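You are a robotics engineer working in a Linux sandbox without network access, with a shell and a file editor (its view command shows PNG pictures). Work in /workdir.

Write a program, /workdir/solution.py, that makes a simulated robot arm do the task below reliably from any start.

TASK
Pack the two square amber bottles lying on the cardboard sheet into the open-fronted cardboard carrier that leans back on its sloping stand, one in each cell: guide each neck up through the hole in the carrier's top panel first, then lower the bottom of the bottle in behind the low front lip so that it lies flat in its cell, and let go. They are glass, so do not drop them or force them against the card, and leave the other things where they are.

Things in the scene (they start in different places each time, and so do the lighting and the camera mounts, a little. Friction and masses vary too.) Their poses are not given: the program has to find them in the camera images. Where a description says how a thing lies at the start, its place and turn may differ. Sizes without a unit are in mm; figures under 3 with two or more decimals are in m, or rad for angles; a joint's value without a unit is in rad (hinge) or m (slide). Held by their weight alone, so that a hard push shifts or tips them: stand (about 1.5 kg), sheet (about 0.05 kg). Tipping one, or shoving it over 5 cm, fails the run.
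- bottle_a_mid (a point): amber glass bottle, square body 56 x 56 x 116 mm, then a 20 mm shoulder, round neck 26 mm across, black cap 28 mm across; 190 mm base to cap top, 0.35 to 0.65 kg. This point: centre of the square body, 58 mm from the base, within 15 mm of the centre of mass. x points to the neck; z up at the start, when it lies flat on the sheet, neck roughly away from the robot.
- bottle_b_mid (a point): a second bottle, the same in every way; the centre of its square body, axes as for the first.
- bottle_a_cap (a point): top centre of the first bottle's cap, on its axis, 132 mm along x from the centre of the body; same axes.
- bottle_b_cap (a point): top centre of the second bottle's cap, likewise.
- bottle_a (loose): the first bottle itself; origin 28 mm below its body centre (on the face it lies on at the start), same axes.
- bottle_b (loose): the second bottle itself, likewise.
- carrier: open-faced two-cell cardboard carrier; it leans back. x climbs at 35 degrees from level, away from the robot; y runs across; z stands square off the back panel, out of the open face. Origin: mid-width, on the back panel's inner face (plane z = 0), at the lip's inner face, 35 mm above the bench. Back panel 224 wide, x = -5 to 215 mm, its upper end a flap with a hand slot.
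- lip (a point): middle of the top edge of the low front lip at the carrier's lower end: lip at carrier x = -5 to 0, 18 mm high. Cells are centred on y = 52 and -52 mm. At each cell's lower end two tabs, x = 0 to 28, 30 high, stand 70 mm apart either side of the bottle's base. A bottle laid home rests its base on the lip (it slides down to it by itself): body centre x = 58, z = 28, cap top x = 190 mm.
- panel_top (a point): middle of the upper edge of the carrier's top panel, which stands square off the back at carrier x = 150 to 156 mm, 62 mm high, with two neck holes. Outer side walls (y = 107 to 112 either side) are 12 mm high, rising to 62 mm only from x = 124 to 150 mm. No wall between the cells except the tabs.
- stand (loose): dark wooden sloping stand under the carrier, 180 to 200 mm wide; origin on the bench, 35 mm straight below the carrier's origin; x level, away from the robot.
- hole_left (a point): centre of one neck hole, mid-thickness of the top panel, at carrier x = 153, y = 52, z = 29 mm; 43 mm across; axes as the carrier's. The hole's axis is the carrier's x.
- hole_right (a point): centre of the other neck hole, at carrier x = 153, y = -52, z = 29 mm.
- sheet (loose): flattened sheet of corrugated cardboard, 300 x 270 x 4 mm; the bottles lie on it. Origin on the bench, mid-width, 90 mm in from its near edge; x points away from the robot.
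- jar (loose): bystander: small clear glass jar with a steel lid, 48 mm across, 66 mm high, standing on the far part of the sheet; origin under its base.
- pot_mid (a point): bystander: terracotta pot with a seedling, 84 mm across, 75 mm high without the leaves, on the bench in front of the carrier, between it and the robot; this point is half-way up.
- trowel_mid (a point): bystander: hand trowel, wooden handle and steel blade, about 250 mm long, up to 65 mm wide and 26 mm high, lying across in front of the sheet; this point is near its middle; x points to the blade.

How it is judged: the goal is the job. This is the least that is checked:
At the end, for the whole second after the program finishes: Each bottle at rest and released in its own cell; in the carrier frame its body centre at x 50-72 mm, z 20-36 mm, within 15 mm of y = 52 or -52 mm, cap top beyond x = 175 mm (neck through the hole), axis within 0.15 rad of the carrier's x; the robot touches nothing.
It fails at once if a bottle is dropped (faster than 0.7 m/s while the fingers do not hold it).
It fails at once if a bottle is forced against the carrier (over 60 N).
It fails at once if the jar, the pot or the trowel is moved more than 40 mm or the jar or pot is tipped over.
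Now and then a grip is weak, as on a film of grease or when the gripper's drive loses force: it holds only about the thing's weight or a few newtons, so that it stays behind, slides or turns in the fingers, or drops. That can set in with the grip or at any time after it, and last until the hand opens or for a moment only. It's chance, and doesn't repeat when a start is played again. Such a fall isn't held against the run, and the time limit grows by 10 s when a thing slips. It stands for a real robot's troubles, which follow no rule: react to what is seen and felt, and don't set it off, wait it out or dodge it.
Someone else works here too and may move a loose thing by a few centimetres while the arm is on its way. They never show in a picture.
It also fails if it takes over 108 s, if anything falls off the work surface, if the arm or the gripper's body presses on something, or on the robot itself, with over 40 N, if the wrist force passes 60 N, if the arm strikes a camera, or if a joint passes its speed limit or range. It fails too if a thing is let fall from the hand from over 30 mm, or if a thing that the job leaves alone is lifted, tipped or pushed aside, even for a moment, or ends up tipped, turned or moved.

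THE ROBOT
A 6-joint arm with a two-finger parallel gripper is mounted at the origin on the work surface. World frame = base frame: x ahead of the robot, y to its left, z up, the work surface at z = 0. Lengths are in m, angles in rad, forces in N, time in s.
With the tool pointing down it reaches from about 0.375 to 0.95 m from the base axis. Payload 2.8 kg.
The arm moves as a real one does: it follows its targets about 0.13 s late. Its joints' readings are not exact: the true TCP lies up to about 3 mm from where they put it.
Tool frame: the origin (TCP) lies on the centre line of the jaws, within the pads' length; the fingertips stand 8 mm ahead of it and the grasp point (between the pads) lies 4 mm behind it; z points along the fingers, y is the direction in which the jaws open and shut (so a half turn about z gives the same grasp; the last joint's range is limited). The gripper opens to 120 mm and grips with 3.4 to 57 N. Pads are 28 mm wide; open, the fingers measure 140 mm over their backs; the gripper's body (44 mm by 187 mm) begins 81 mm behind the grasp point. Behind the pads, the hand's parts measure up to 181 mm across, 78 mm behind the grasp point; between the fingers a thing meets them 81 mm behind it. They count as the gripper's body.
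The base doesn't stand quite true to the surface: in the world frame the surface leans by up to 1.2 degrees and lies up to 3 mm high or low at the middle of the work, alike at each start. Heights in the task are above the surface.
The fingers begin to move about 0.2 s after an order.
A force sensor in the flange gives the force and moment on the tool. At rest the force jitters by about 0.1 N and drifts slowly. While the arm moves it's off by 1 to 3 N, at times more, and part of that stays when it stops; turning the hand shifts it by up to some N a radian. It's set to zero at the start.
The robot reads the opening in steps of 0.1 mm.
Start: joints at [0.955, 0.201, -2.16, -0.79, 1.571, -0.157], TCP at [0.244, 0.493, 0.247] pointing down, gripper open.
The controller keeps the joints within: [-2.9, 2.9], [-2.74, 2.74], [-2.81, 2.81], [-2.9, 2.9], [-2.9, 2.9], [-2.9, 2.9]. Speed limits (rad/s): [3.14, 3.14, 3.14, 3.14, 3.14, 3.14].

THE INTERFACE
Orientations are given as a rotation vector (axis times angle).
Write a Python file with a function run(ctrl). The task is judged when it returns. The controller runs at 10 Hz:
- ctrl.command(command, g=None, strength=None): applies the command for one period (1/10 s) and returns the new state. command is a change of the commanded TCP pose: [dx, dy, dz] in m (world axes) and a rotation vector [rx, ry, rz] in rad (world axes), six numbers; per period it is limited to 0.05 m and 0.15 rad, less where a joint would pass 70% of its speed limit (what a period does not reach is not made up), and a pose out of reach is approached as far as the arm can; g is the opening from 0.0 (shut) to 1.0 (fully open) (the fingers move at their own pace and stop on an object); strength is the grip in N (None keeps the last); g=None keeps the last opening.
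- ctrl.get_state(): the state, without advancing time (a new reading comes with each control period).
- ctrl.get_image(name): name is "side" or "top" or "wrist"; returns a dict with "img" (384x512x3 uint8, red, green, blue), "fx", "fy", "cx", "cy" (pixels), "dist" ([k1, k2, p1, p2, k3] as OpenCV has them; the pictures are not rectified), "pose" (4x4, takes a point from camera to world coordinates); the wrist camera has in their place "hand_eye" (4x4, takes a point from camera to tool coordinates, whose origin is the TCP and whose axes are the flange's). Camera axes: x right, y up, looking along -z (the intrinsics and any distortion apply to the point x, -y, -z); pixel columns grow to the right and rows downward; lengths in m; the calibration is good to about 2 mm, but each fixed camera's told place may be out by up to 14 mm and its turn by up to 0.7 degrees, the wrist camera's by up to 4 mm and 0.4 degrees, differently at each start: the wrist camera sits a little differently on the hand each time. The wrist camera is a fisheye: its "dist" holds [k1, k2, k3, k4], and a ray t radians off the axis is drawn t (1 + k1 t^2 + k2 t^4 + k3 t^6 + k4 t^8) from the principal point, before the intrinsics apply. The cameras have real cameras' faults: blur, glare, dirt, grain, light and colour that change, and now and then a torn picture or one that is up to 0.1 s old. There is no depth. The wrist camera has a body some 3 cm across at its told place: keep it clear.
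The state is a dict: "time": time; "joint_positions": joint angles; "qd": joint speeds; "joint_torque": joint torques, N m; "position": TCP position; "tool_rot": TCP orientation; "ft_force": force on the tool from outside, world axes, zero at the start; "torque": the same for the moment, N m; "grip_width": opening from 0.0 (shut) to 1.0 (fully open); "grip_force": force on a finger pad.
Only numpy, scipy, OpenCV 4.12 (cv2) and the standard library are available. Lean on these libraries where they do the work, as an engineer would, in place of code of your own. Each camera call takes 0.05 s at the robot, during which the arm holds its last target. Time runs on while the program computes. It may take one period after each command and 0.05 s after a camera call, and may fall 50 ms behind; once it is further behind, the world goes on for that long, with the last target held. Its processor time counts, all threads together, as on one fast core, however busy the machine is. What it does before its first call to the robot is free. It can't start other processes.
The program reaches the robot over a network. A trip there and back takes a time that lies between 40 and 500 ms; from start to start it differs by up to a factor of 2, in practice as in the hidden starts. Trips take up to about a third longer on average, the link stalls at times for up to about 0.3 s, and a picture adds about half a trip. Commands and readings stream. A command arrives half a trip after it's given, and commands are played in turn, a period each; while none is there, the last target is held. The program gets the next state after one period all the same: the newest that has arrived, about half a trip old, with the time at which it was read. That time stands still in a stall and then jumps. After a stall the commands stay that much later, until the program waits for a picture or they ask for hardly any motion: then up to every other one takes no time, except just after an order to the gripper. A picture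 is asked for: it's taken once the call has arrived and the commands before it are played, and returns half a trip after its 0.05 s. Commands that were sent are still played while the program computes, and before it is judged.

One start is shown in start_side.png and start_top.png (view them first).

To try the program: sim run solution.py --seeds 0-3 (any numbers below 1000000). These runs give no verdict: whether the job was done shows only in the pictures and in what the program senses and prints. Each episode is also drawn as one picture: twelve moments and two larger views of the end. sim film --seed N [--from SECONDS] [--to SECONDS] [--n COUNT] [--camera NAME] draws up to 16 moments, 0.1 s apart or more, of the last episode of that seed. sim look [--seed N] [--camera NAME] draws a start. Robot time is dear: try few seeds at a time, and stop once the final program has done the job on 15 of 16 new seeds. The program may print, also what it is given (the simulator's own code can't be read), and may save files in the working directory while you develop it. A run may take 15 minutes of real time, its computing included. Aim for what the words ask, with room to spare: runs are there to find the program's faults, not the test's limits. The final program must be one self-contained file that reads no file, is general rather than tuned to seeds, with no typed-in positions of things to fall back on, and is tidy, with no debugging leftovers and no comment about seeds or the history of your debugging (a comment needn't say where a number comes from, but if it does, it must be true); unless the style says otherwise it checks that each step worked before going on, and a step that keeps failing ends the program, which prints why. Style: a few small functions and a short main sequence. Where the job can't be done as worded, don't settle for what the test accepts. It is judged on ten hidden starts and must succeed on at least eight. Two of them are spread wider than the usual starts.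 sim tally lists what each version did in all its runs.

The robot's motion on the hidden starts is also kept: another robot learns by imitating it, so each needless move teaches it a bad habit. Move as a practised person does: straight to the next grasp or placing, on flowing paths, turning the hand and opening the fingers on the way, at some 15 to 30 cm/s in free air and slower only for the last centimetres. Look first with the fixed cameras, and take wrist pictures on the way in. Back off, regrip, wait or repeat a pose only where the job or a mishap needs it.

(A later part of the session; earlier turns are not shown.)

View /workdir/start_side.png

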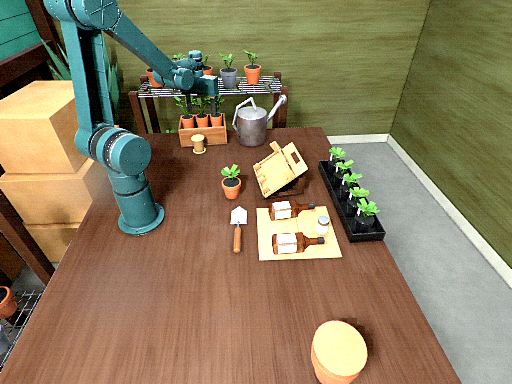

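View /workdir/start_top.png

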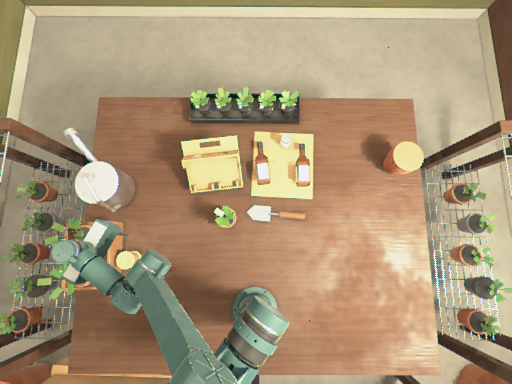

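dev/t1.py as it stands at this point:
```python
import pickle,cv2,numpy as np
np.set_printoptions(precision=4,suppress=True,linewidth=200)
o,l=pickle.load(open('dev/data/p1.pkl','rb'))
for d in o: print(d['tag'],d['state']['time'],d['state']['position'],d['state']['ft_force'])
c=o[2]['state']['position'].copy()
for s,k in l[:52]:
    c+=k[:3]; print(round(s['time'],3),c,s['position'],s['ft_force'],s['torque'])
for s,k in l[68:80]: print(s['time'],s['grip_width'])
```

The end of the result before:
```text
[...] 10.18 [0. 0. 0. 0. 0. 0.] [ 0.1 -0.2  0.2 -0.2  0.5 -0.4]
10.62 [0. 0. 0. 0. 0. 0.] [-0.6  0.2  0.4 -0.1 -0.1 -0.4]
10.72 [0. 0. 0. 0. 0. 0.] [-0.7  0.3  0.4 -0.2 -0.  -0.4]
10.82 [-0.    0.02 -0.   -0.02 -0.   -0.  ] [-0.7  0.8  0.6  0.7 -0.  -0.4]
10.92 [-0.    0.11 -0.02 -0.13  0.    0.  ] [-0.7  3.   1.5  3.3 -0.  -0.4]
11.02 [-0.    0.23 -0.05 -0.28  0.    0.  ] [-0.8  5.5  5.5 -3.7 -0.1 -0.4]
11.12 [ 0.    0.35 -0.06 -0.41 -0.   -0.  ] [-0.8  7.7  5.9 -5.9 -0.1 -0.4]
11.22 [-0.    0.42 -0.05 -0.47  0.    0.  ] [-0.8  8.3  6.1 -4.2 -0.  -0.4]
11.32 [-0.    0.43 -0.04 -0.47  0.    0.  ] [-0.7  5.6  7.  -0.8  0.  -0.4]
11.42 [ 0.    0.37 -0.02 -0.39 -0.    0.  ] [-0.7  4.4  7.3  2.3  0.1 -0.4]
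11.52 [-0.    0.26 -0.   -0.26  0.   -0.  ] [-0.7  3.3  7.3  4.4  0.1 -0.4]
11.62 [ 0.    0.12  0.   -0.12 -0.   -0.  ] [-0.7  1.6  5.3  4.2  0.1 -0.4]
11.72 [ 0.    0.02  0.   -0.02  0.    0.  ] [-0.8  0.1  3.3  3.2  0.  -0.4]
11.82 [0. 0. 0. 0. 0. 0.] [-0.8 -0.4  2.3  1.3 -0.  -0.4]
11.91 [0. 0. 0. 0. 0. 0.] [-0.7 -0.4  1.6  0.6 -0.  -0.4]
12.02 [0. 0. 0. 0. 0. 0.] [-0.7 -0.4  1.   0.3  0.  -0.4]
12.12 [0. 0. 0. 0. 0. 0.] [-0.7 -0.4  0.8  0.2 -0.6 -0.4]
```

```bash
cd /workdir; cat > dev/vis.py <<'E'
import cv2, numpy as np
from scipy.spatial.transform import Rotation as Rot
cv2.setNumThreads(1)
MM=1e-3
SLOPE=np.radians(35)
def pose(p=(0,0,0), yaw=0., pitch=0.):
    T=np.eye(4); T[:3,:3]=Rot.from_euler('ZY',[yaw,-pitch]).as_matrix(); T[:3,3]=p; return T
def twist(v):
    T=np.eye(4); T[:3,:3]=cv2.Rodrigues(np.asarray(v[3:6],float))[0]; T[:3,3]=v[:3]; return T
def apply(T,p): return p@T[:3,:3].T+T[:3,3]
inv=np.linalg.inv
def tool_pose(s): return twist(np.r_[s['position'],s['tool_rot']])

class View:
    def __init__(self, shot, tool=None):
        self.shot=shot; self.fisheye='hand_eye' in shot; self.tool=tool
        self.pose=tool@shot['hand_eye'] if self.fisheye else shot['pose']
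        self.eye=self.pose[:3,3]; self.to_cam=np.diag([1.,-1,-1,1])@inv(self.pose)
        self.img=cv2.GaussianBlur(shot['img'].astype(np.float32),(0,0),0.7)
        g=cv2.GaussianBlur(self.img.mean(2),(0,0),1.2 if self.fisheye else 0.7)
        gx,gy=cv2.Sobel(g,-1,1,0,scale=1/8),cv2.Sobel(g,-1,0,1,scale=1/8)
        m=cv2.magnitude(gx,gy); self.noise=max(float(np.median(m[60:260,130:380])),0.3)
        n=np.sqrt(m*m+(3*self.noise)**2)
        self.field=cv2.merge([gx/n,gy/n])
    def pixels(self,x,y,z):
        s=self.shot; k=[float(v) for v in s['dist']]
        if self.fisheye:
            r=np.sqrt(x*x+y*y)+1e-9; t=np.arctan2(r,z); q=t*t
            f=t*(1+q*(k[0]+q*(k[1]+q*(k[2]+q*k[3]))))/r
        else:
            q=(x*x+y*y)/(z*z); f=(1+q*(k[0]+q*(k[1]+q*k[4])))/z
        return x*f*float(s['fx'])+float(s['cx']), y*f*float(s['fy'])+float(s['cy'])
    def project(self,p): return np.stack(self.pixels(*apply(self.to_cam,p).T),-1)

def sample(img,u,v): return cv2.remap(img,u.astype(np.float32),v.astype(np.float32),cv2.INTER_LINEAR,borderMode=cv2.BORDER_REPLICATE)
def ortho(view,T,xr,yr,step=.0004):
    X,Y=np.meshgrid(np.arange(xr[1],xr[0],-step),np.arange(yr[1],yr[0],-step),indexing='ij')
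    uv=view.project(apply(T,np.c_[X.ravel(),Y.ravel(),0*X.ravel()])).reshape(*X.shape,2).astype(np.float32)
    return cv2.remap(view.shot['img'][:,:,::-1].copy(),uv[...,0],uv[...,1],cv2.INTER_CUBIC)

def line(a,b,step):
    a,b=np.array(a,float),np.array(b,float); L=np.linalg.norm(b-a); n=max(1,round(L/step))
    t=(np.arange(n)[:,None]+.5)/n
    return np.c_[(a+t*(b-a))*MM,np.tile((b-a)/L,(n,1))]
def box_edges(b,step):
    out=[]
    for ax in range(3):
        if b[ax][1]-b[ax][0]<10: continue
        i,j=(ax+1)%3,(ax+2)%3
        for u in b[i]:
            for v in b[j]:
                p,q=np.zeros(3),np.zeros(3); p[[ax,i,j]]=b[ax][0],u,v; q[[ax,i,j]]=b[ax][1],u,v
                out.append(line(p,q,step))
    return out
SLOT=(176,200,42)
def mirror(bs): return [b for x,y,z in bs for b in ((x,y,z),(x,(-y[1],-y[0]),z))]
CB=[((-5,SLOT[0]),(-112,112),(-5,0)),((SLOT[1],215),(-112,112),(-5,0)),((-5,0),(-112,112),(0,18)),((150,156),(-112,112),(0,62))]+mirror([
    ((SLOT[0],SLOT[1]),(SLOT[2],112),(-5,0)),((0,124),(107,112),(0,12)),((124,150),(107,112),(0,62)),((0,28),(12,17),(0,30)),((0,28),(87,92),(0,30))])
CE=np.vstack([e for b in CB for e in box_edges(b,7)])
CBOX=np.array(CB,float)*MM
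def cast(boxes,eye,pts):
    """distance (1 = at pts) to the first box along each ray and the axis of the face hit"""
    t=(boxes[None]-eye[None,None,:,None])/((pts-eye)[:,None,:,None]+1e-12)
    near=np.minimum(t[...,0],t[...,1]); far=np.maximum(t[...,0],t[...,1]).min(2)
    d=near.max(2); d=np.where((d<far)&(d>0),d,np.inf); k=d.argmin(1); i=np.arange(len(k))
    return d[i,k],near[i,k].argmax(1)
def carrier_edges(eye):
    p,t=CE[:,:3],CE[:,3:]
    n=np.cross(t,p-eye); n/=np.linalg.norm(n,axis=1,keepdims=True)
    (da,fa),(db,fb)=cast(CBOX,eye,p+n*2e-4),cast(CBOX,eye,p-n*2e-4)
    seen=np.minimum(da,db)>.99
    sign=np.isfinite(da)*1.-np.isfinite(db)
    keep=seen&((sign!=0)|(fa!=fb)|(np.maximum(da,db)>1.03))
    return p[keep],n[keep],sign[keep]
def bottle_edges(eye):
    out=[]
    def add(a,b,inward,sign,step=6):
        e=line(a,b,step); p,t=e[:,:3],e[:,3:]
        n=np.cross(t,p-eye); n/=np.linalg.norm(n,axis=1,keepdims=True)
        n*=np.sign(n@np.array(inward,float))[:,None]
        out.append(np.c_[p,n,np.full(len(p),sign)])
    a=np.arctan2(eye[2],eye[1]); d=np.hypot(eye[1],eye[2])/MM
    for s in (1,-1):
        def rim(r): b=a+s*np.arccos(r/d); return r*np.array([np.cos(b),np.sin(b)])
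        c=np.array([[28,28],[28,-28],[-28,28],[-28,-28]]); w=c-eye[1:]/MM
        c=c[np.argmax(s*(np.cos(a)*w[:,1]-np.sin(a)*w[:,0])/np.linalg.norm(w,axis=1))]
        for x0,x1,u,v,st in ((-56,56,c,c,8),(80,110,rim(13),rim(13),5),(113,131,rim(14),rim(14),4)):
            add([x0,*u],[x1,*v],[0,*-u],-1,st)
        add([-42,24*s,28],[28,24*s,28],[0,-s,0],1,8)
    for x,s in ((-42,1),(28,-1)): add([x,-22,28],[x,22,28],[s,0,0],1)
    add([-58,-24,28],[-58,24,28],[1,0,0],-1)
    add([132,-10,10],[132,10,10],[-1,0,0],-1,4)
    add([112,-10,12],[112,10,12],[1,0,0],-1,4)
    e=np.vstack(out); return e[:,:3],e[:,3:6],e[:,6]

def normals(view,T,p,n):
    uv=view.project(apply(T,p)); d=view.project(apply(T,p+n*1e-4))-uv
    return uv,d/np.linalg.norm(d,axis=1,keepdims=True)
def scan(view,edges,bases,shifts,count=90):
    sc=[]
    sh=(shifts@view.to_cam[:3,:3].T).astype(np.float32)
    for T in bases:
        p,n,sign=edges(apply(inv(T),view.eye))
        k=np.flatnonzero(sign); k=k[np.linspace(0,len(k)-1,min(count,len(k))).astype(int)]
        p,n,sign=p[k],n[k],sign[k]
        _,d=normals(view,T,p,n); c=apply(view.to_cam@T,p).astype(np.float32)
        u,v=view.pixels(*[sh[:,i,None]+c[:,i] for i in range(3)])
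        g=cv2.remap(view.field,u,v,cv2.INTER_LINEAR)
        sc.append(g.reshape(len(sh),-1)@(d*sign[:,None]).ravel().astype(np.float32)/len(p))
    return np.array(sc)
def peaks(sc,bases,shifts,n,apart):
    b=sc.argmax(0); s=sc.max(0); out=[]
    for _ in range(n):
        i=s.argmax(); T=bases[b[i]].copy(); T[:3,3]+=shifts[i]; out.append((float(s[i]),T))
        s=np.where(np.linalg.norm(shifts-shifts[i],axis=1)<apart,-1,s)
    return out
def grid(rx,ry,step):
    X,Y=np.meshgrid(np.arange(-rx,rx+1e-6,step),np.arange(-ry,ry+1e-6,step)); return np.c_[X.ravel(),Y.ravel(),0*X.ravel()]
OFF=np.arange(-6,6.1,.5)
def refine(view,edges,T0,sig,widths=(3,2.5,2,1.5,1.2,1,1)):
    x=np.zeros(7); W=1/np.r_[sig,.5]
    def at(x):
        T=T0.copy(); T[:3,:3]=T0[:3,:3]@twist(x)[:3,:3]; T[:3,3]+=x[:3]; return T
    for it,w in enumerate(widths):
        T=at(x)
        if it%3==0: p,n,sign=edges(apply(inv(T),view.eye))
        uv,d=normals(view,T,p,n)
        prof=sample(view.img,uv[:,:1]+d[:,:1]*OFF,uv[:,1:]+d[:,1:]*OFF)
        g=prof[:,2:]-prof[:,:-2]; gm=g.mean(2); o=OFF[1:-1]
        st=np.sqrt((g*g).mean(2))*(gm*sign[:,None]>=0)
        top=(st[:,1:-1]>=st[:,:-2])&(st[:,1:-1]>st[:,2:])
        val=top*st[:,1:-1]/(st[:,1:-1]+6*view.noise)*np.exp(-.5*(o[1:-1]/(w*1.3))**2)
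        k=val.argmax(1)+1; i=np.arange(len(k)); a,b,c=st[i,k-1],st[i,k],st[i,k+1]
        r=o[k]+.25*(a-c)/np.minimum(a-2*b+c,-1e-6)*(val.max(1)>0); pol=np.sign(gm[i,k])
        r=r+x[6]*pol
        q=(val.max(1)>0)*b*b/(b*b+(4*view.noise)**2)
        wt=q/(1+(r/(.6*w))**2)*np.where(sign!=0,1,.5)
        J=np.stack([((view.project(apply(at(x+1e-5*e),p))-uv)*d).sum(1)/1e-5 for e in np.eye(7)[:6]]+[-pol],1)
        H=J.T@(J*wt[:,None])
        x+=np.linalg.solve(H+np.diag(W*W),J.T@(wt*r)-W*W*x)
    score=float(np.mean((q*np.exp(-.5*r*r))[sign!=0]))
    return at(x),score,dict(uv=uv,d=d,r=r,wt=wt,sign=sign,bloom=x[6],p=p,sd=np.sqrt(np.diag(inv(H+np.diag(W*W)))))
def draw(view,items,z=4,crop=(0,300,90,420)):
    im=cv2.resize(view.shot['img'][:,:,::-1],None,fx=z,fy=z,interpolation=cv2.INTER_CUBIC)
    for edges,T in items:
        p,n,s=edges(apply(inv(T),view.eye))
        for (u,v),k in zip((view.project(apply(T,p))+.5)*z-.5,s): cv2.circle(im,(int(u*16),int(v*16)),20,(255,0,0) if k else (0,160,0),-1,cv2.LINE_AA,4)
    return im[crop[0]*z:crop[1]*z,crop[2]*z:crop[3]*z]
def show(T):
    e=Rot.from_matrix(T[:3,:3]).as_euler('ZYX'); return f"{np.round(T[:3,3]*1000,1)} ypr {np.round(np.degrees(e*[1,-1,1]),1)}"
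def survey(view):
    cs=[];bs=[]
    for y in (-.22,.22):
        bases=[pose((.58,y,.035),a,SLOPE) for a in np.arange(-.5,.51,.05)]; sh=grid(.2,.26,.006)
        cs+=peaks(scan(view,carrier_edges,bases,sh,60),bases,sh,1,.05)
    C=max(cs,key=lambda c:c[0])
    for y in (-.22,.22):
        bases=[pose((.6,y,.032),a) for a in np.arange(-.64,.65,.08)]; sh=grid(.2,.26,.006)
        bs+=peaks(scan(view,bottle_edges,bases,sh,60),bases,sh,3,.07)
    bs.sort(key=lambda c:-c[0]); o=[]
    for b in bs:
        if all(np.linalg.norm(b[1][:3,3]-k[1][:3,3])>.07 for k in o): o.append(b)
    return C,o,cs
E
cat > dev/t3.py <<'E'
import sys,pickle,time; sys.path.insert(0,'dev')
from vis import *
o,l=pickle.load(open('dev/data/p1.pkl','rb'))
ims=[]
for s in range(24):
    sh=dict(o[0]); sh['img']=cv2.imread(f'dev/looks/top_{s}.png')[:,:,::-1].copy()
    t=time.process_time(); v=View(sh); C,B,cs=survey(v); t=time.process_time()-t
    print(s,round(t,2),round(v.noise,1),np.round([c[0] for c in cs],2),np.round([b[0] for b in B],2),show(C[1]),show(B[0][1]),show(B[1][1]))
    ims.append(draw(v,[(carrier_edges,C[1])]+[(bottle_edges,b[1]) for b in B[:2]],2,(105,225,155,355)))
cv2.imwrite('/tmp/z.png',cv2.vconcat([cv2.hconcat(ims[i*4:i*4+4]) for i in range(6)]))
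E
OMP_NUM_THREADS=1 python3 dev/t3.py
```

View /tmp/z.png

```text
0 0.44 1.1 [0.48 0.89] [0.59 0.58 0.4  0.37 0.33] [542. 170.  35.] ypr [-11.5  35.   -0. ] [538. -54.  32.] ypr [13.8 -0.   0. ] [ 508. -222.   32.] ypr [13.8 -0.   0. ]
1 0.4 1.0 [0.87 0.38] [0.58 0.56 0.4  0.39 0.37 0.35] [ 560. -150.   35.] ypr [ 8.6 35.   0. ] [550.  98.  32.] ypr [-13.8  -0.    0. ] [526. 266.  32.] ypr [-4.6 -0.   0. ]
2 0.43 2.1 [0.49 0.77] [0.54 0.53 0.34 0.32 0.29 0.29] [566. 188.  35.] ypr [-8.6 35.   0. ] [ 574. -120.   32.] ypr [-4.6 -0.   0. ] [ 556. -300.   32.] ypr [ 9.2 -0.   0. ]
3 0.44 1.3 [0.79 0.43] [0.55 0.53 0.36 0.35 0.33 0.32] [ 572. -174.   35.] ypr [-0. 35.  0.] [568.  74.  32.] ypr [-13.8  -0.    0. ] [562. 224.  32.] ypr [-0. -0.  0.]
4 0.42 1.1 [0.49 0.86] [0.52 0.52 0.38 0.38 0.35 0.33] [536. 182.  35.] ypr [-8.6 35.   0. ] [ 526. -300.   32.] ypr [-0. -0.  0.] [ 544. -132.   32.] ypr [-13.8  -0.    0. ]
5 0.44 1.2 [0.92 0.41] [0.59 0.52 0.35 0.33 0.32 0.31] [ 494. -162.   35.] ypr [-5.7 35.   0. ] [568. 176.  32.] ypr [-9.2 -0.   0. ] [586. 320.  32.] ypr [-0. -0.  0.]
6 0.46 2.7 [0.35 0.55] [0.53 0.43 0.31 0.31 0.29] [518. 218.  35.] ypr [-2.9 35.   0. ] [ 574. -210.   32.] ypr [-9.2 -0.   0. ] [532. -48.  32.] ypr [-4.6 -0.   0. ]
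7 0.49 1.3 [0.78 0.48] [0.56 0.53 0.36 0.35 0.35 0.33] [ 500. -210.   35.] ypr [-5.7 35.   0. ] [502.  74.  32.] ypr [13.8 -0.   0. ] [490. 224.  32.] ypr [ 9.2 -0.   0. ]
8 0.49 1.3 [0.58 0.87] [0.5  0.5  0.42 0.39 0.35 0.33] [536. 200.  35.] ypr [ 5.7 35.  -0. ] [ 490. -294.   32.] ypr [-13.8  -0.    0. ] [ 538. -144.   32.] ypr [-13.8  -0.    0. ]
9 0.5 3.3 [0.77 0.42] [0.5  0.46 0.33 0.32 0.29] [ 506. -216.   35.] ypr [ 5.7 35.  -0. ] [538.  50.  32.] ypr [ 4.6 -0.   0. ] [490. 206.  32.] ypr [-4.6 -0.   0. ]
10 0.49 1.2 [0.41 0.9 ] [0.55 0.53 0.38 0.35 0.35 0.32] [548. 164.  35.] ypr [-5.7 35.   0. ] [ 538. -192.   32.] ypr [ 4.6 -0.   0. ] [ 526. -354.   32.] ypr [-13.8  -0.    0. ]
11 0.51 1.5 [0.48 0.83] [0.61 0.57 0.33 0.3  0.27] [512. 188.  35.] ypr [-11.5  35.   -0. ] [ 490. -222.   32.] ypr [-0. -0.  0.] [520. -54.  32.] ypr [-0. -0.  0.]
12 0.51 1.4 [0.79 0.5 ] [0.67 0.55 0.39 0.36 0.31 0.3 ] [ 536. -258.   35.] ypr [-8.6 35.   0. ] [490. 140.  32.] ypr [-9.2 -0.   0. ] [538. 284.  32.] ypr [-4.6 -0.   0. ]
13 0.54 1.9 [0.77 0.35] [0.58 0.5  0.32 0.28 0.25 0.25] [ 494. -120.   35.] ypr [-5.7 35.   0. ] [520. 152.  32.] ypr [-4.6 -0.   0. ] [556. 296.  32.] ypr [-4.6 -0.   0. ]
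14 0.51 1.6 [0.78 0.44] [0.59 0.5  0.39 0.34 0.32 0.29] [ 512. -252.   35.] ypr [ 8.6 35.   0. ] [556. 116.  32.] ypr [-4.6 -0.   0. ] [538. 272.  32.] ypr [13.8 -0.   0. ]
15 0.52 1.2 [0.54 0.92] [0.57 0.54 0.38 0.36 0.36 0.36] [506. 176.  35.] ypr [-8.6 35.   0. ] [ 514. -324.   32.] ypr [-13.8  -0.    0. ] [ 538. -156.   32.] ypr [-4.6 -0.   0. ]
16 0.54 2.0 [0.82 0.44] [0.57 0.54 0.37 0.33 0.33 0.28] [ 506. -228.   35.] ypr [-8.6 35.   0. ] [526. 110.  32.] ypr [ 9.2 -0.   0. ] [520. 278.  32.] ypr [-4.6 -0.   0. ]
17 0.55 1.3 [0.47 0.77] [0.48 0.47 0.37 0.36 0.36 0.34] [560. 182.  35.] ypr [-5.7 35.   0. ] [ 460. -132.   32.] ypr [-9.2 -0.   0. ] [ 490. -282.   32.] ypr [-13.8  -0.    0. ]
18 0.52 1.7 [0.83 0.39] [0.58 0.46 0.39 0.36 0.32 0.32] [ 536. -222.   35.] ypr [-8.6 35.   0. ] [538. 158.  32.] ypr [ 9.2 -0.   0. ] [496. 302.  32.] ypr [18.3 -0.   0. ]
19 0.54 1.0 [0.85 0.4 ] [0.57 0.56 0.39 0.38 0.35 0.31] [ 554. -174.   35.] ypr [-8.6 35.   0. ] [508. 344.  32.] ypr [ 9.2 -0.   0. ] [508. 188.  32.] ypr [ 4.6 -0.   0. ]
20 0.55 1.8 [0.89 0.47] [0.58 0.5  0.35 0.32 0.32] [ 560. -180.   35.] ypr [-0. 35.  0.] [508. 110.  32.] ypr [18.3 -0.   0. ] [490. 272.  32.] ypr [18.3 -0.   0. ]
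21 0.5 1.5 [0.43 0.88] [0.6  0.57 0.38 0.35 0.34 0.34] [560. 254.  35.] ypr [-11.5  35.   -0. ] [ 586. -108.   32.] ypr [-4.6 -0.   0. ] [ 520. -252.   32.] ypr [-22.9  -0.    0. ]
22 0.51 1.8 [0.48 0.44] [0.53 0.42 0.33 0.31 0.28 0.25] [ 602. -180.   35.] ypr [ 2.9 35.   0. ] [526. 104.  32.] ypr [ 9.2 -0.   0. ] [496. 284.  32.] ypr [ 9.2 -0.   0. ]
23 0.5 1.1 [0.48 0.88] [0.55 0.5  0.39 0.37 0.36 0.35] [512. 230.  35.] ypr [-8.6 35.   0. ] [ 502. -318.   32.] ypr [-13.8  -0.    0. ] [ 526. -150.   32.] ypr [-13.8  -0.    0. ]
```

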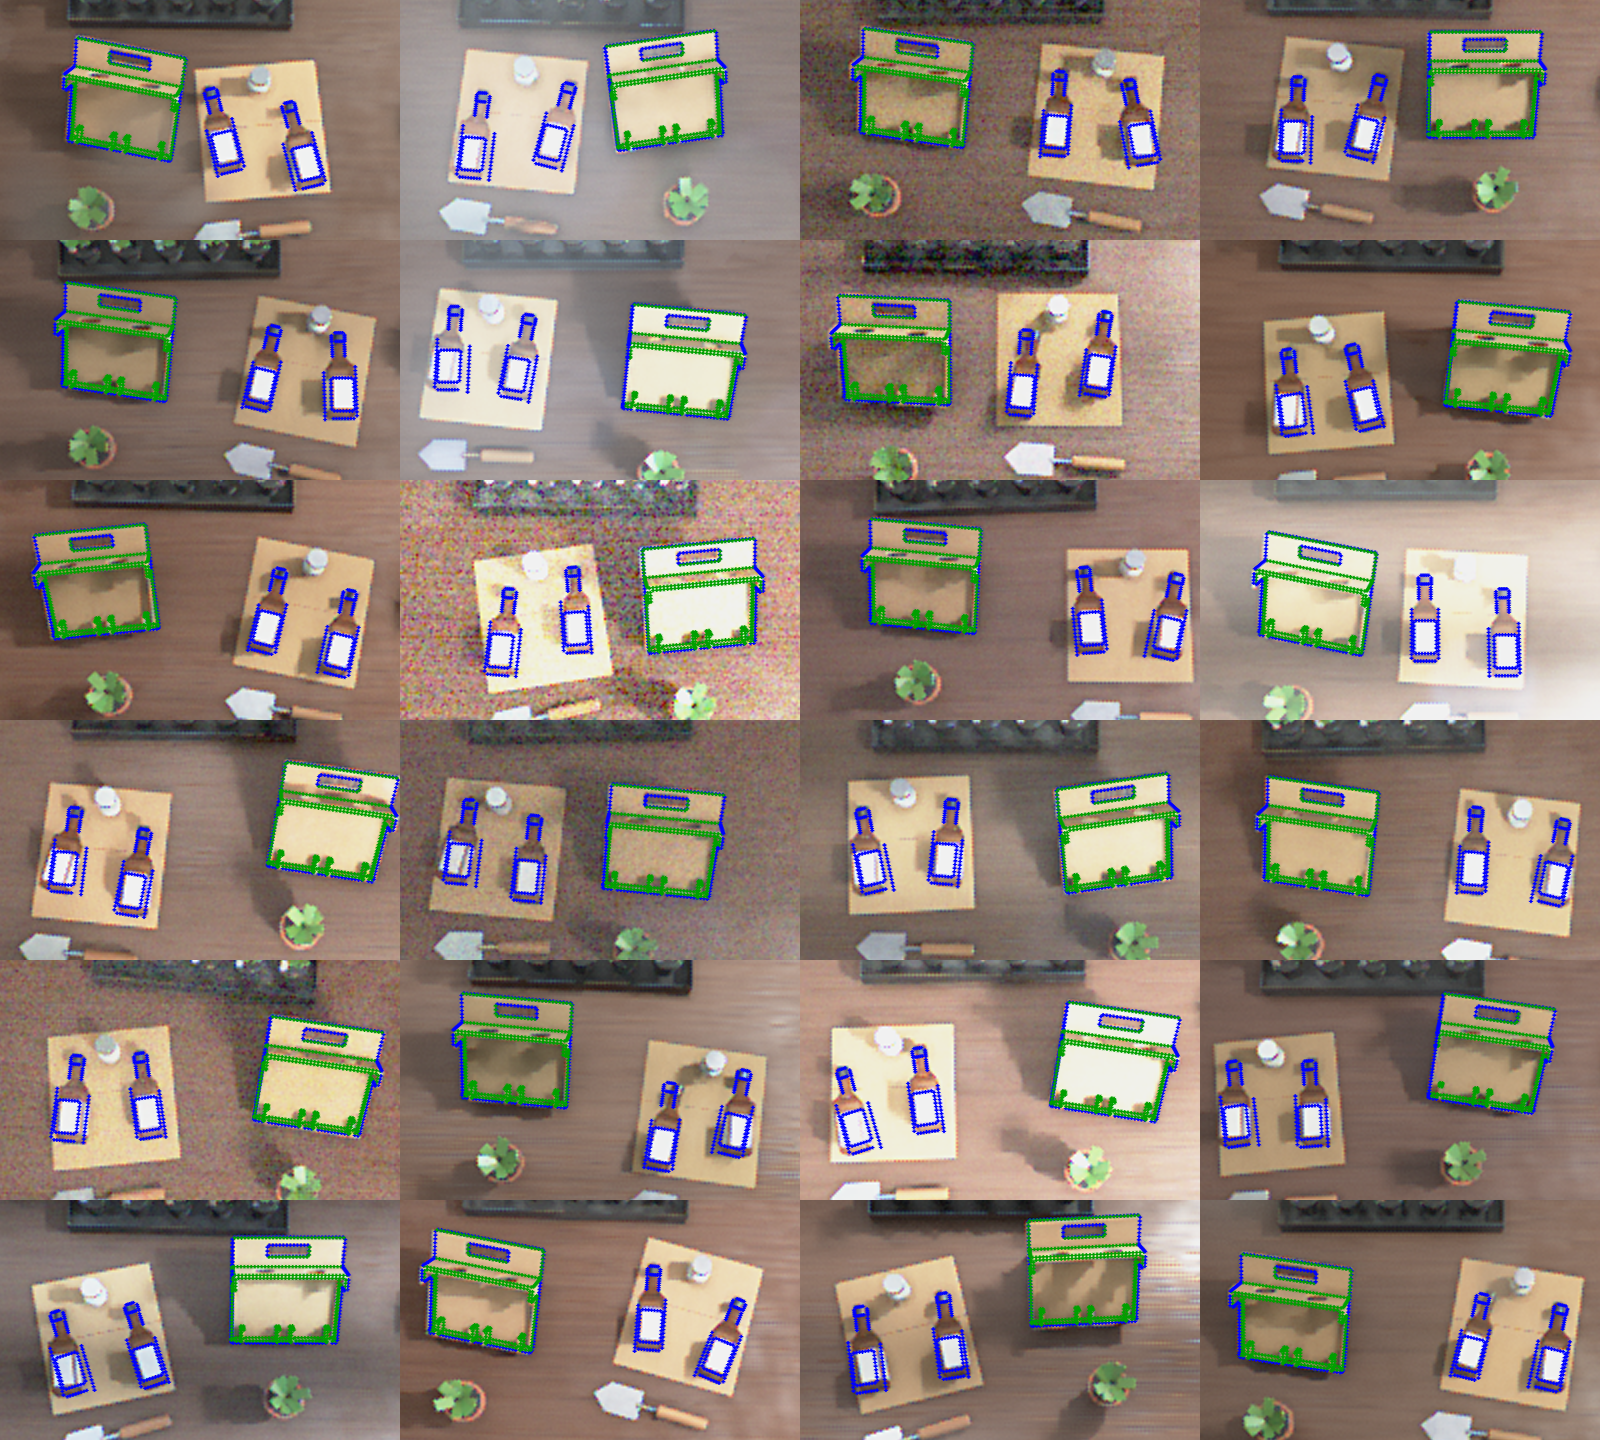

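```bash
cd /workdir; cat > dev/t4.py <<'E'
import sys,pickle,time; sys.path.insert(0,'dev')
from vis import *
np.set_printoptions(precision=2,suppress=True)
o,l=pickle.load(open('dev/data/p1.pkl','rb'))
C,B,_=survey(View(o[0])); C=C[1]; B=B[0][1]
ims=[];orth=[]
for d in o[3:]:
    v=View(d,tool_pose(d['state'])); items=[]
    for e,T0 in ((carrier_edges,C),(bottle_edges,B)):
        if e is bottle_edges and d['tag'][0]=='c': continue
        t=time.process_time()
        bases=[T0@np.eye(4) for a in range(9)]
        for b,a in zip(bases,np.linspace(-.16,.16,9)): b[:3,:3]=pose(yaw=a)[:3,:3]@b[:3,:3]
        sh=grid(.044,.044,.004); s,T=peaks(scan(v,e,bases,sh),bases,sh,1,.01)[0]
        t1=time.process_time()
        T,sc,i=refine(v,e,T,[.01,.01,.01,.02,.02,.05]); items.append((e,T))
        print(d['tag'],round(s,2),round(sc,2),show(T),round(i['bloom'],2),i['sd']*1000,round(t1-t,3),round(time.process_time()-t1,3))
        if d['tag']=='c2': orth.append(ortho(v,T,(-.02,.23),(-.125,.125)))
        if d['tag']=='b2' and e is bottle_edges:
            orth.append(ortho(v,T@pose((0,0,.028)),(-.1,.15),(-.05,.05)));orth.append(ortho(v,T,(-.1,.15),(-.05,.05)))
    ims.append(draw(v,items,4,(40,240,130,370)))
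cv2.imwrite('/tmp/z.png',cv2.vconcat([cv2.hconcat(ims[:2]),cv2.hconcat(ims[2:])]))
cv2.imwrite('/tmp/o.png',cv2.hconcat([x[:625] for x in orth]))
E
OMP_NUM_THREADS=1 python3 dev/t4.py
```

View /tmp/z.png

View /tmp/o.png

```text
c1 0.64 0.72 [531.2 171.8  39.9] ypr [-11.8  34.5   1. ] 0.09 [ 0.43  0.33  0.71  7.88  5.36  3.04 86.62] 0.045 0.025
c2 0.54 0.67 [531.9 171.6  38.5] ypr [-11.8  34.5   1.4] 0.01 [ 0.32  0.27  0.4   5.63  3.73  1.89 83.95] 0.045 0.023
b1 0.65 0.81 [532.3 168.6  45.5] ypr [-11.8  34.3   0.7] -0.11 [  0.35   0.5    0.71   3.92   3.33   2.71 115.78] 0.044 0.022
b1 0.36 0.41 [540.4 -49.1  26.4] ypr [13.3  0.6 -0.1] 0.21 [  1.12   0.87   3.03  19.19  18.53   8.95 183.25] 0.014 0.007
b2 0.5 0.81 [531.9 170.7  41.8] ypr [-12.   34.1   1.4] -0.11 [  0.25   0.35   0.41   2.35   2.22   1.85 112.83] 0.042 0.021
b2 0.54 0.58 [540.4 -49.5  25.8] ypr [13.1  1.  -0.1] 0.12 [  0.59   0.56   1.27  17.98  14.53   5.84 152.55] 0.013 0.007
```

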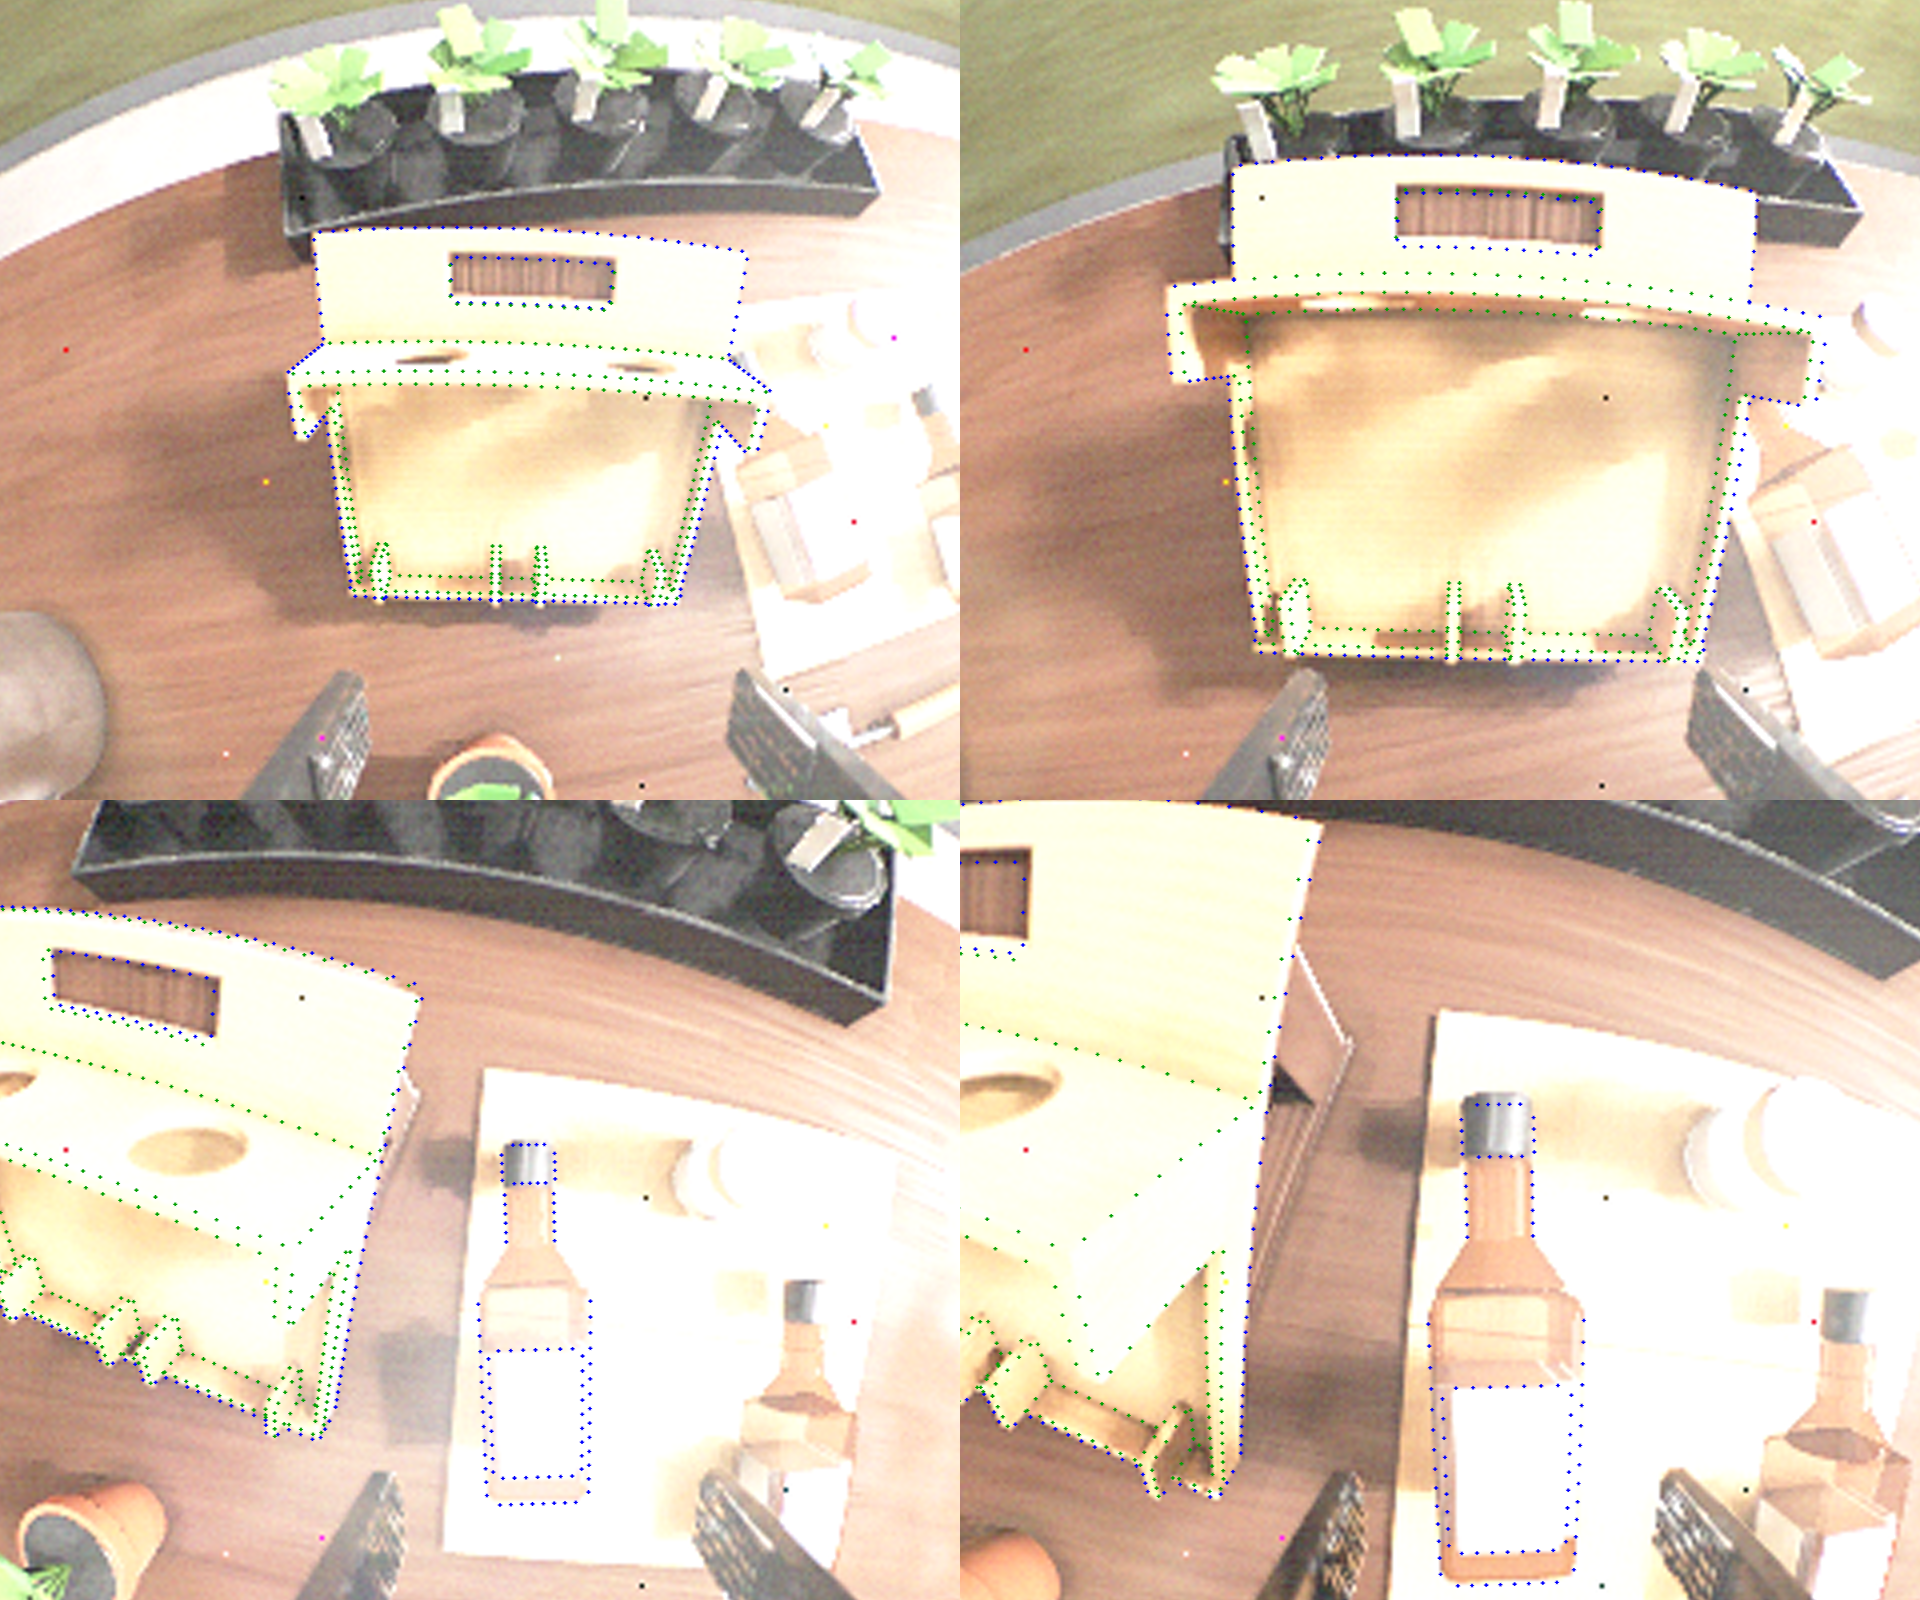

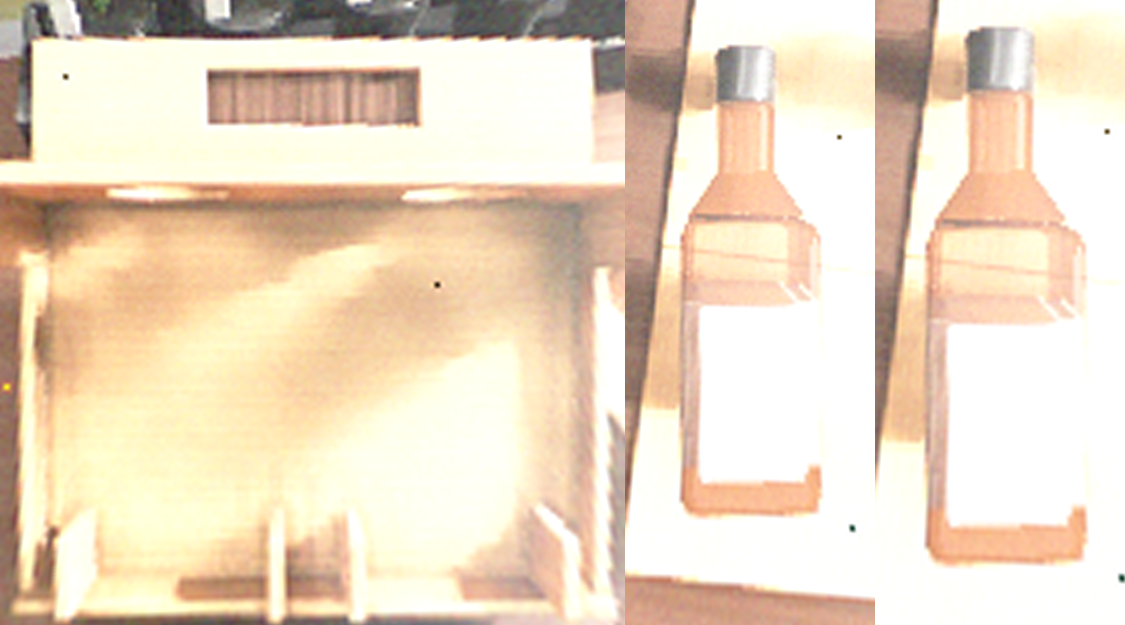

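```bash
cd /workdir; time (for s in $(seq 24 119); do for c in top side; do p=$(sim look --seed $s --camera $c | awk '{print $2}'); mv $p dev/looks/${c}_$s.png; done; done)
sed -i 's/SLOT=(176,200,42)/SLOT=(180,202,42)/' dev/vis.py
cat > dev/t5.py <<'E'
import sys,pickle,time; sys.path.insert(0,'dev')
from vis import *
np.set_printoptions(precision=2,suppress=True,linewidth=200)
o,l=pickle.load(open('dev/data/p1.pkl','rb'))
rows=[];ims={}
for s in range(120):
    sh=dict(o[0]); sh['img']=cv2.imread(f'dev/looks/top_{s}.png')[:,:,::-1].copy()
    v=View(sh); C,B,cs=survey(v)
    T=C[1]; yaw=np.arctan2(T[1,0],T[0,0]); F=pose(T[:3,3]*[1,1,0],yaw)
    im=ortho(v,F@pose((0,0,.075)),(-.26,.05),(-.2,.2),.002)
    f=cv2.GaussianBlur(im.astype(np.float32),(0,0),6); g=cv2.GaussianBlur(np.clip(f[...,1]-f[...,2]+10,0,99),(0,0),8)
    i,j=np.unravel_index(g.argmax(),g.shape); px,py=50-2*i,200-2*j
    cv2.line(im,(0,25+42),(200,25+42),(255,0,0)); cv2.putText(im,str(s),(0,20),0,.6,(255,255,255)); ims[s]=im[:155,:200]
    b=[apply(inv(F),k[1][:3,3])*1000 for k in B[:2]]; k=np.argmin([abs(x[1]) for x in b])
    rows.append([s,C[0],min(c[0] for c in cs),B[1][0],B[2][0],px,py,b[k][0],abs(b[k][1]),T[0,3]*1000,abs(T[1,3])*1000,np.degrees(yaw),min(q[1][0,3] for q in B[:2])*1000,max(q[1][0,3] for q in B[:2])*1000,max(abs(q[1][1,3]) for q in B[:2])*1000])
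a=np.array(rows); print(a.min(0));print(a.max(0))
print('pot');print(a[np.argsort(-a[:,5])[:12]]); print('gap');print(a[np.argsort(a[:,8])[:12]]);print('carrier score');print(a[np.argsort(a[:,1]-a[:,2])[:5]]);print('bottle score');print(a[np.argsort(a[:,3]-a[:,4])[:5]])
k=np.argsort(-a[:,5])[:18]
cv2.imwrite('/tmp/z.png',cv2.resize(cv2.vconcat([cv2.hconcat([ims[s] for s in k[i*6:i*6+6]]) for i in range(3)]),None,fx=1.5,fy=1.5))
E
OMP_NUM_THREADS=1 python3 dev/t5.py
```

View /tmp/z.png

```text
[   0.      0.49    0.33    0.35    0.28 -160.    -50.   -136.6   202.77  458.    120.    -14.32  448.    478.    158.  ]
[ 119.      0.94    0.6     0.61    0.47 -124.     60.    104.43  419.18  596.    282.     11.46  568.    598.    362.  ]
pot
[[  38.      0.9     0.54    0.55    0.44 -124.     18.    -22.    386.    548.    236.     -0.    514.    526.    300.  ]
 [ 118.      0.8     0.51    0.54    0.39 -124.     -4.    -73.16  336.85  560.    150.     -8.59  526.    538.    362.  ]
 [  20.      0.89    0.47    0.5     0.35 -126.      2.    -52.    290.    560.    180.     -0.    490.    508.    272.  ]
 [  14.      0.81    0.43    0.5     0.39 -126.      0.    104.43  356.4   506.    252.      8.59  538.    556.    272.  ]
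 [  66.      0.88    0.43    0.58    0.4  -126.      4.     39.93  377.9   524.    228.      5.73  502.    526.    308.  ]
 [   3.      0.8     0.43    0.53    0.36 -128.    -22.     -4.    248.    572.    174.     -0.    562.    568.    224.  ]
 [  52.      0.83    0.42    0.52    0.39 -128.    -16.   -136.6   252.04  554.    156.    -14.32  484.    556.    260.  ]
 [  13.      0.79    0.37    0.5     0.32 -128.     38.     -1.28  273.24  494.    120.     -5.73  520.    556.    296.  ]
 [  88.      0.79    0.43    0.56    0.34 -128.    -48.     12.45  344.48  500.    216.      5.73  472.    478.    278.  ]
 [ 107.      0.85    0.41    0.5     0.35 -128.      8.    -20.29  325.39  536.    134.      2.86  490.    532.    336.  ]
 [  42.      0.9     0.5     0.56    0.37 -130.     48.    -39.46  228.31  512.    152.      2.86  484.    508.    246.  ]
 [  46.      0.88    0.46    0.56    0.35 -130.    -22.    -13.22  272.04  524.    170.      5.73  508.    538.    276.  ]]
gap
[[  62.      0.82    0.38    0.48    0.38 -142.      6.    -42.46  202.77  518.    138.     -5.73  466.    496.    230.  ]
 [  84.      0.81    0.37    0.55    0.35 -130.      0.    -29.7   209.92  542.    164.      8.59  532.    544.    216.  ]
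 [  27.      0.76    0.41    0.45    0.37 -130.    -38.    -31.11  209.94  566.    186.     -5.73  556.    586.    176.  ]
 [   0.      0.9     0.49    0.58    0.4  -148.     32.     40.58  220.33  542.    170.    -11.46  508.    538.    222.  ]
 [  67.      0.75    0.43    0.58    0.4  -144.    -24.    -44.25  220.68  536.    180.     -5.73  514.    538.    206.  ]
 [  91.      0.91    0.54    0.54    0.39 -138.     54.     11.18  226.29  572.    122.    -11.46  526.    538.    270.  ]
 [  48.      0.8     0.47    0.55    0.35 -140.     20.    -51.45  227.71  536.    134.      2.86  496.    508.    270.  ]
 [  44.      0.81    0.48    0.55    0.32 -130.    -12.    -62.57  228.12  518.    200.     11.46  502.    532.    210.  ]
 [  42.      0.9     0.5     0.56    0.37 -130.     48.    -39.46  228.31  512.    152.      2.86  484.    508.    246.  ]
 [  98.      0.84    0.51    0.59    0.4  -140.    -18.    -20.97  229.05  506.    138.     -5.73  508.    550.    236.  ]
 [ 108.      0.85    0.42    0.55    0.35 -142.    -10.    -46.    230.    572.    122.     -0.    526.    550.    270.  ]
 [  70.      0.86    0.49    0.52    0.37 -140.     12.    -39.05  232.89  542.    134.     11.46  514.    550.    258.  ]]
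carrier score
[[  22.      0.49    0.43    0.42    0.33 -144.    -30.    -40.7   295.54  596.    186.      5.73  496.    526.    284.  ]
 [ 112.      0.7     0.53    0.58    0.33 -160.     -2.    100.64  411.58  506.    242.     -8.59  526.    544.    342.  ]
 [  65.      0.57    0.39    0.35    0.28 -138.    -40.    -84.86  264.85  566.    132.     -5.73  478.    508.    314.  ]
 [   6.      0.57    0.36    0.43    0.31 -150.     -2.     27.28  264.97  518.    218.     -2.86  532.    574.    210.  ]
 [  63.      0.65    0.43    0.5     0.33 -136.    -36.     -4.    284.    560.    186.     -0.    556.    598.    278.  ]]
bottle score
[[ 106.      0.85    0.47    0.49    0.47 -138.    -20.    -64.33  245.09  560.    186.     -2.86  508.    508.    224.  ]
 [  40.      0.63    0.4     0.42    0.4  -142.      2.    -78.75  293.53  542.    216.     -8.59  508.    562.    236.  ]
 [  99.      0.66    0.37    0.46    0.41 -140.    -12.     14.76  243.93  554.    168.     11.46  520.    556.    266.  ]
 [  54.      0.85    0.49    0.44    0.38 -138.    -46.   -100.06  241.3   560.    192.      2.86  448.    514.    188.  ]
 [  65.      0.57    0.39    0.35    0.28 -138.    -40.    -84.86  264.85  566.    132.     -5.73  478.    508.    314.  ]]

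real	6m28.522s
user	0m6.004s
sys	0m1.568s
```

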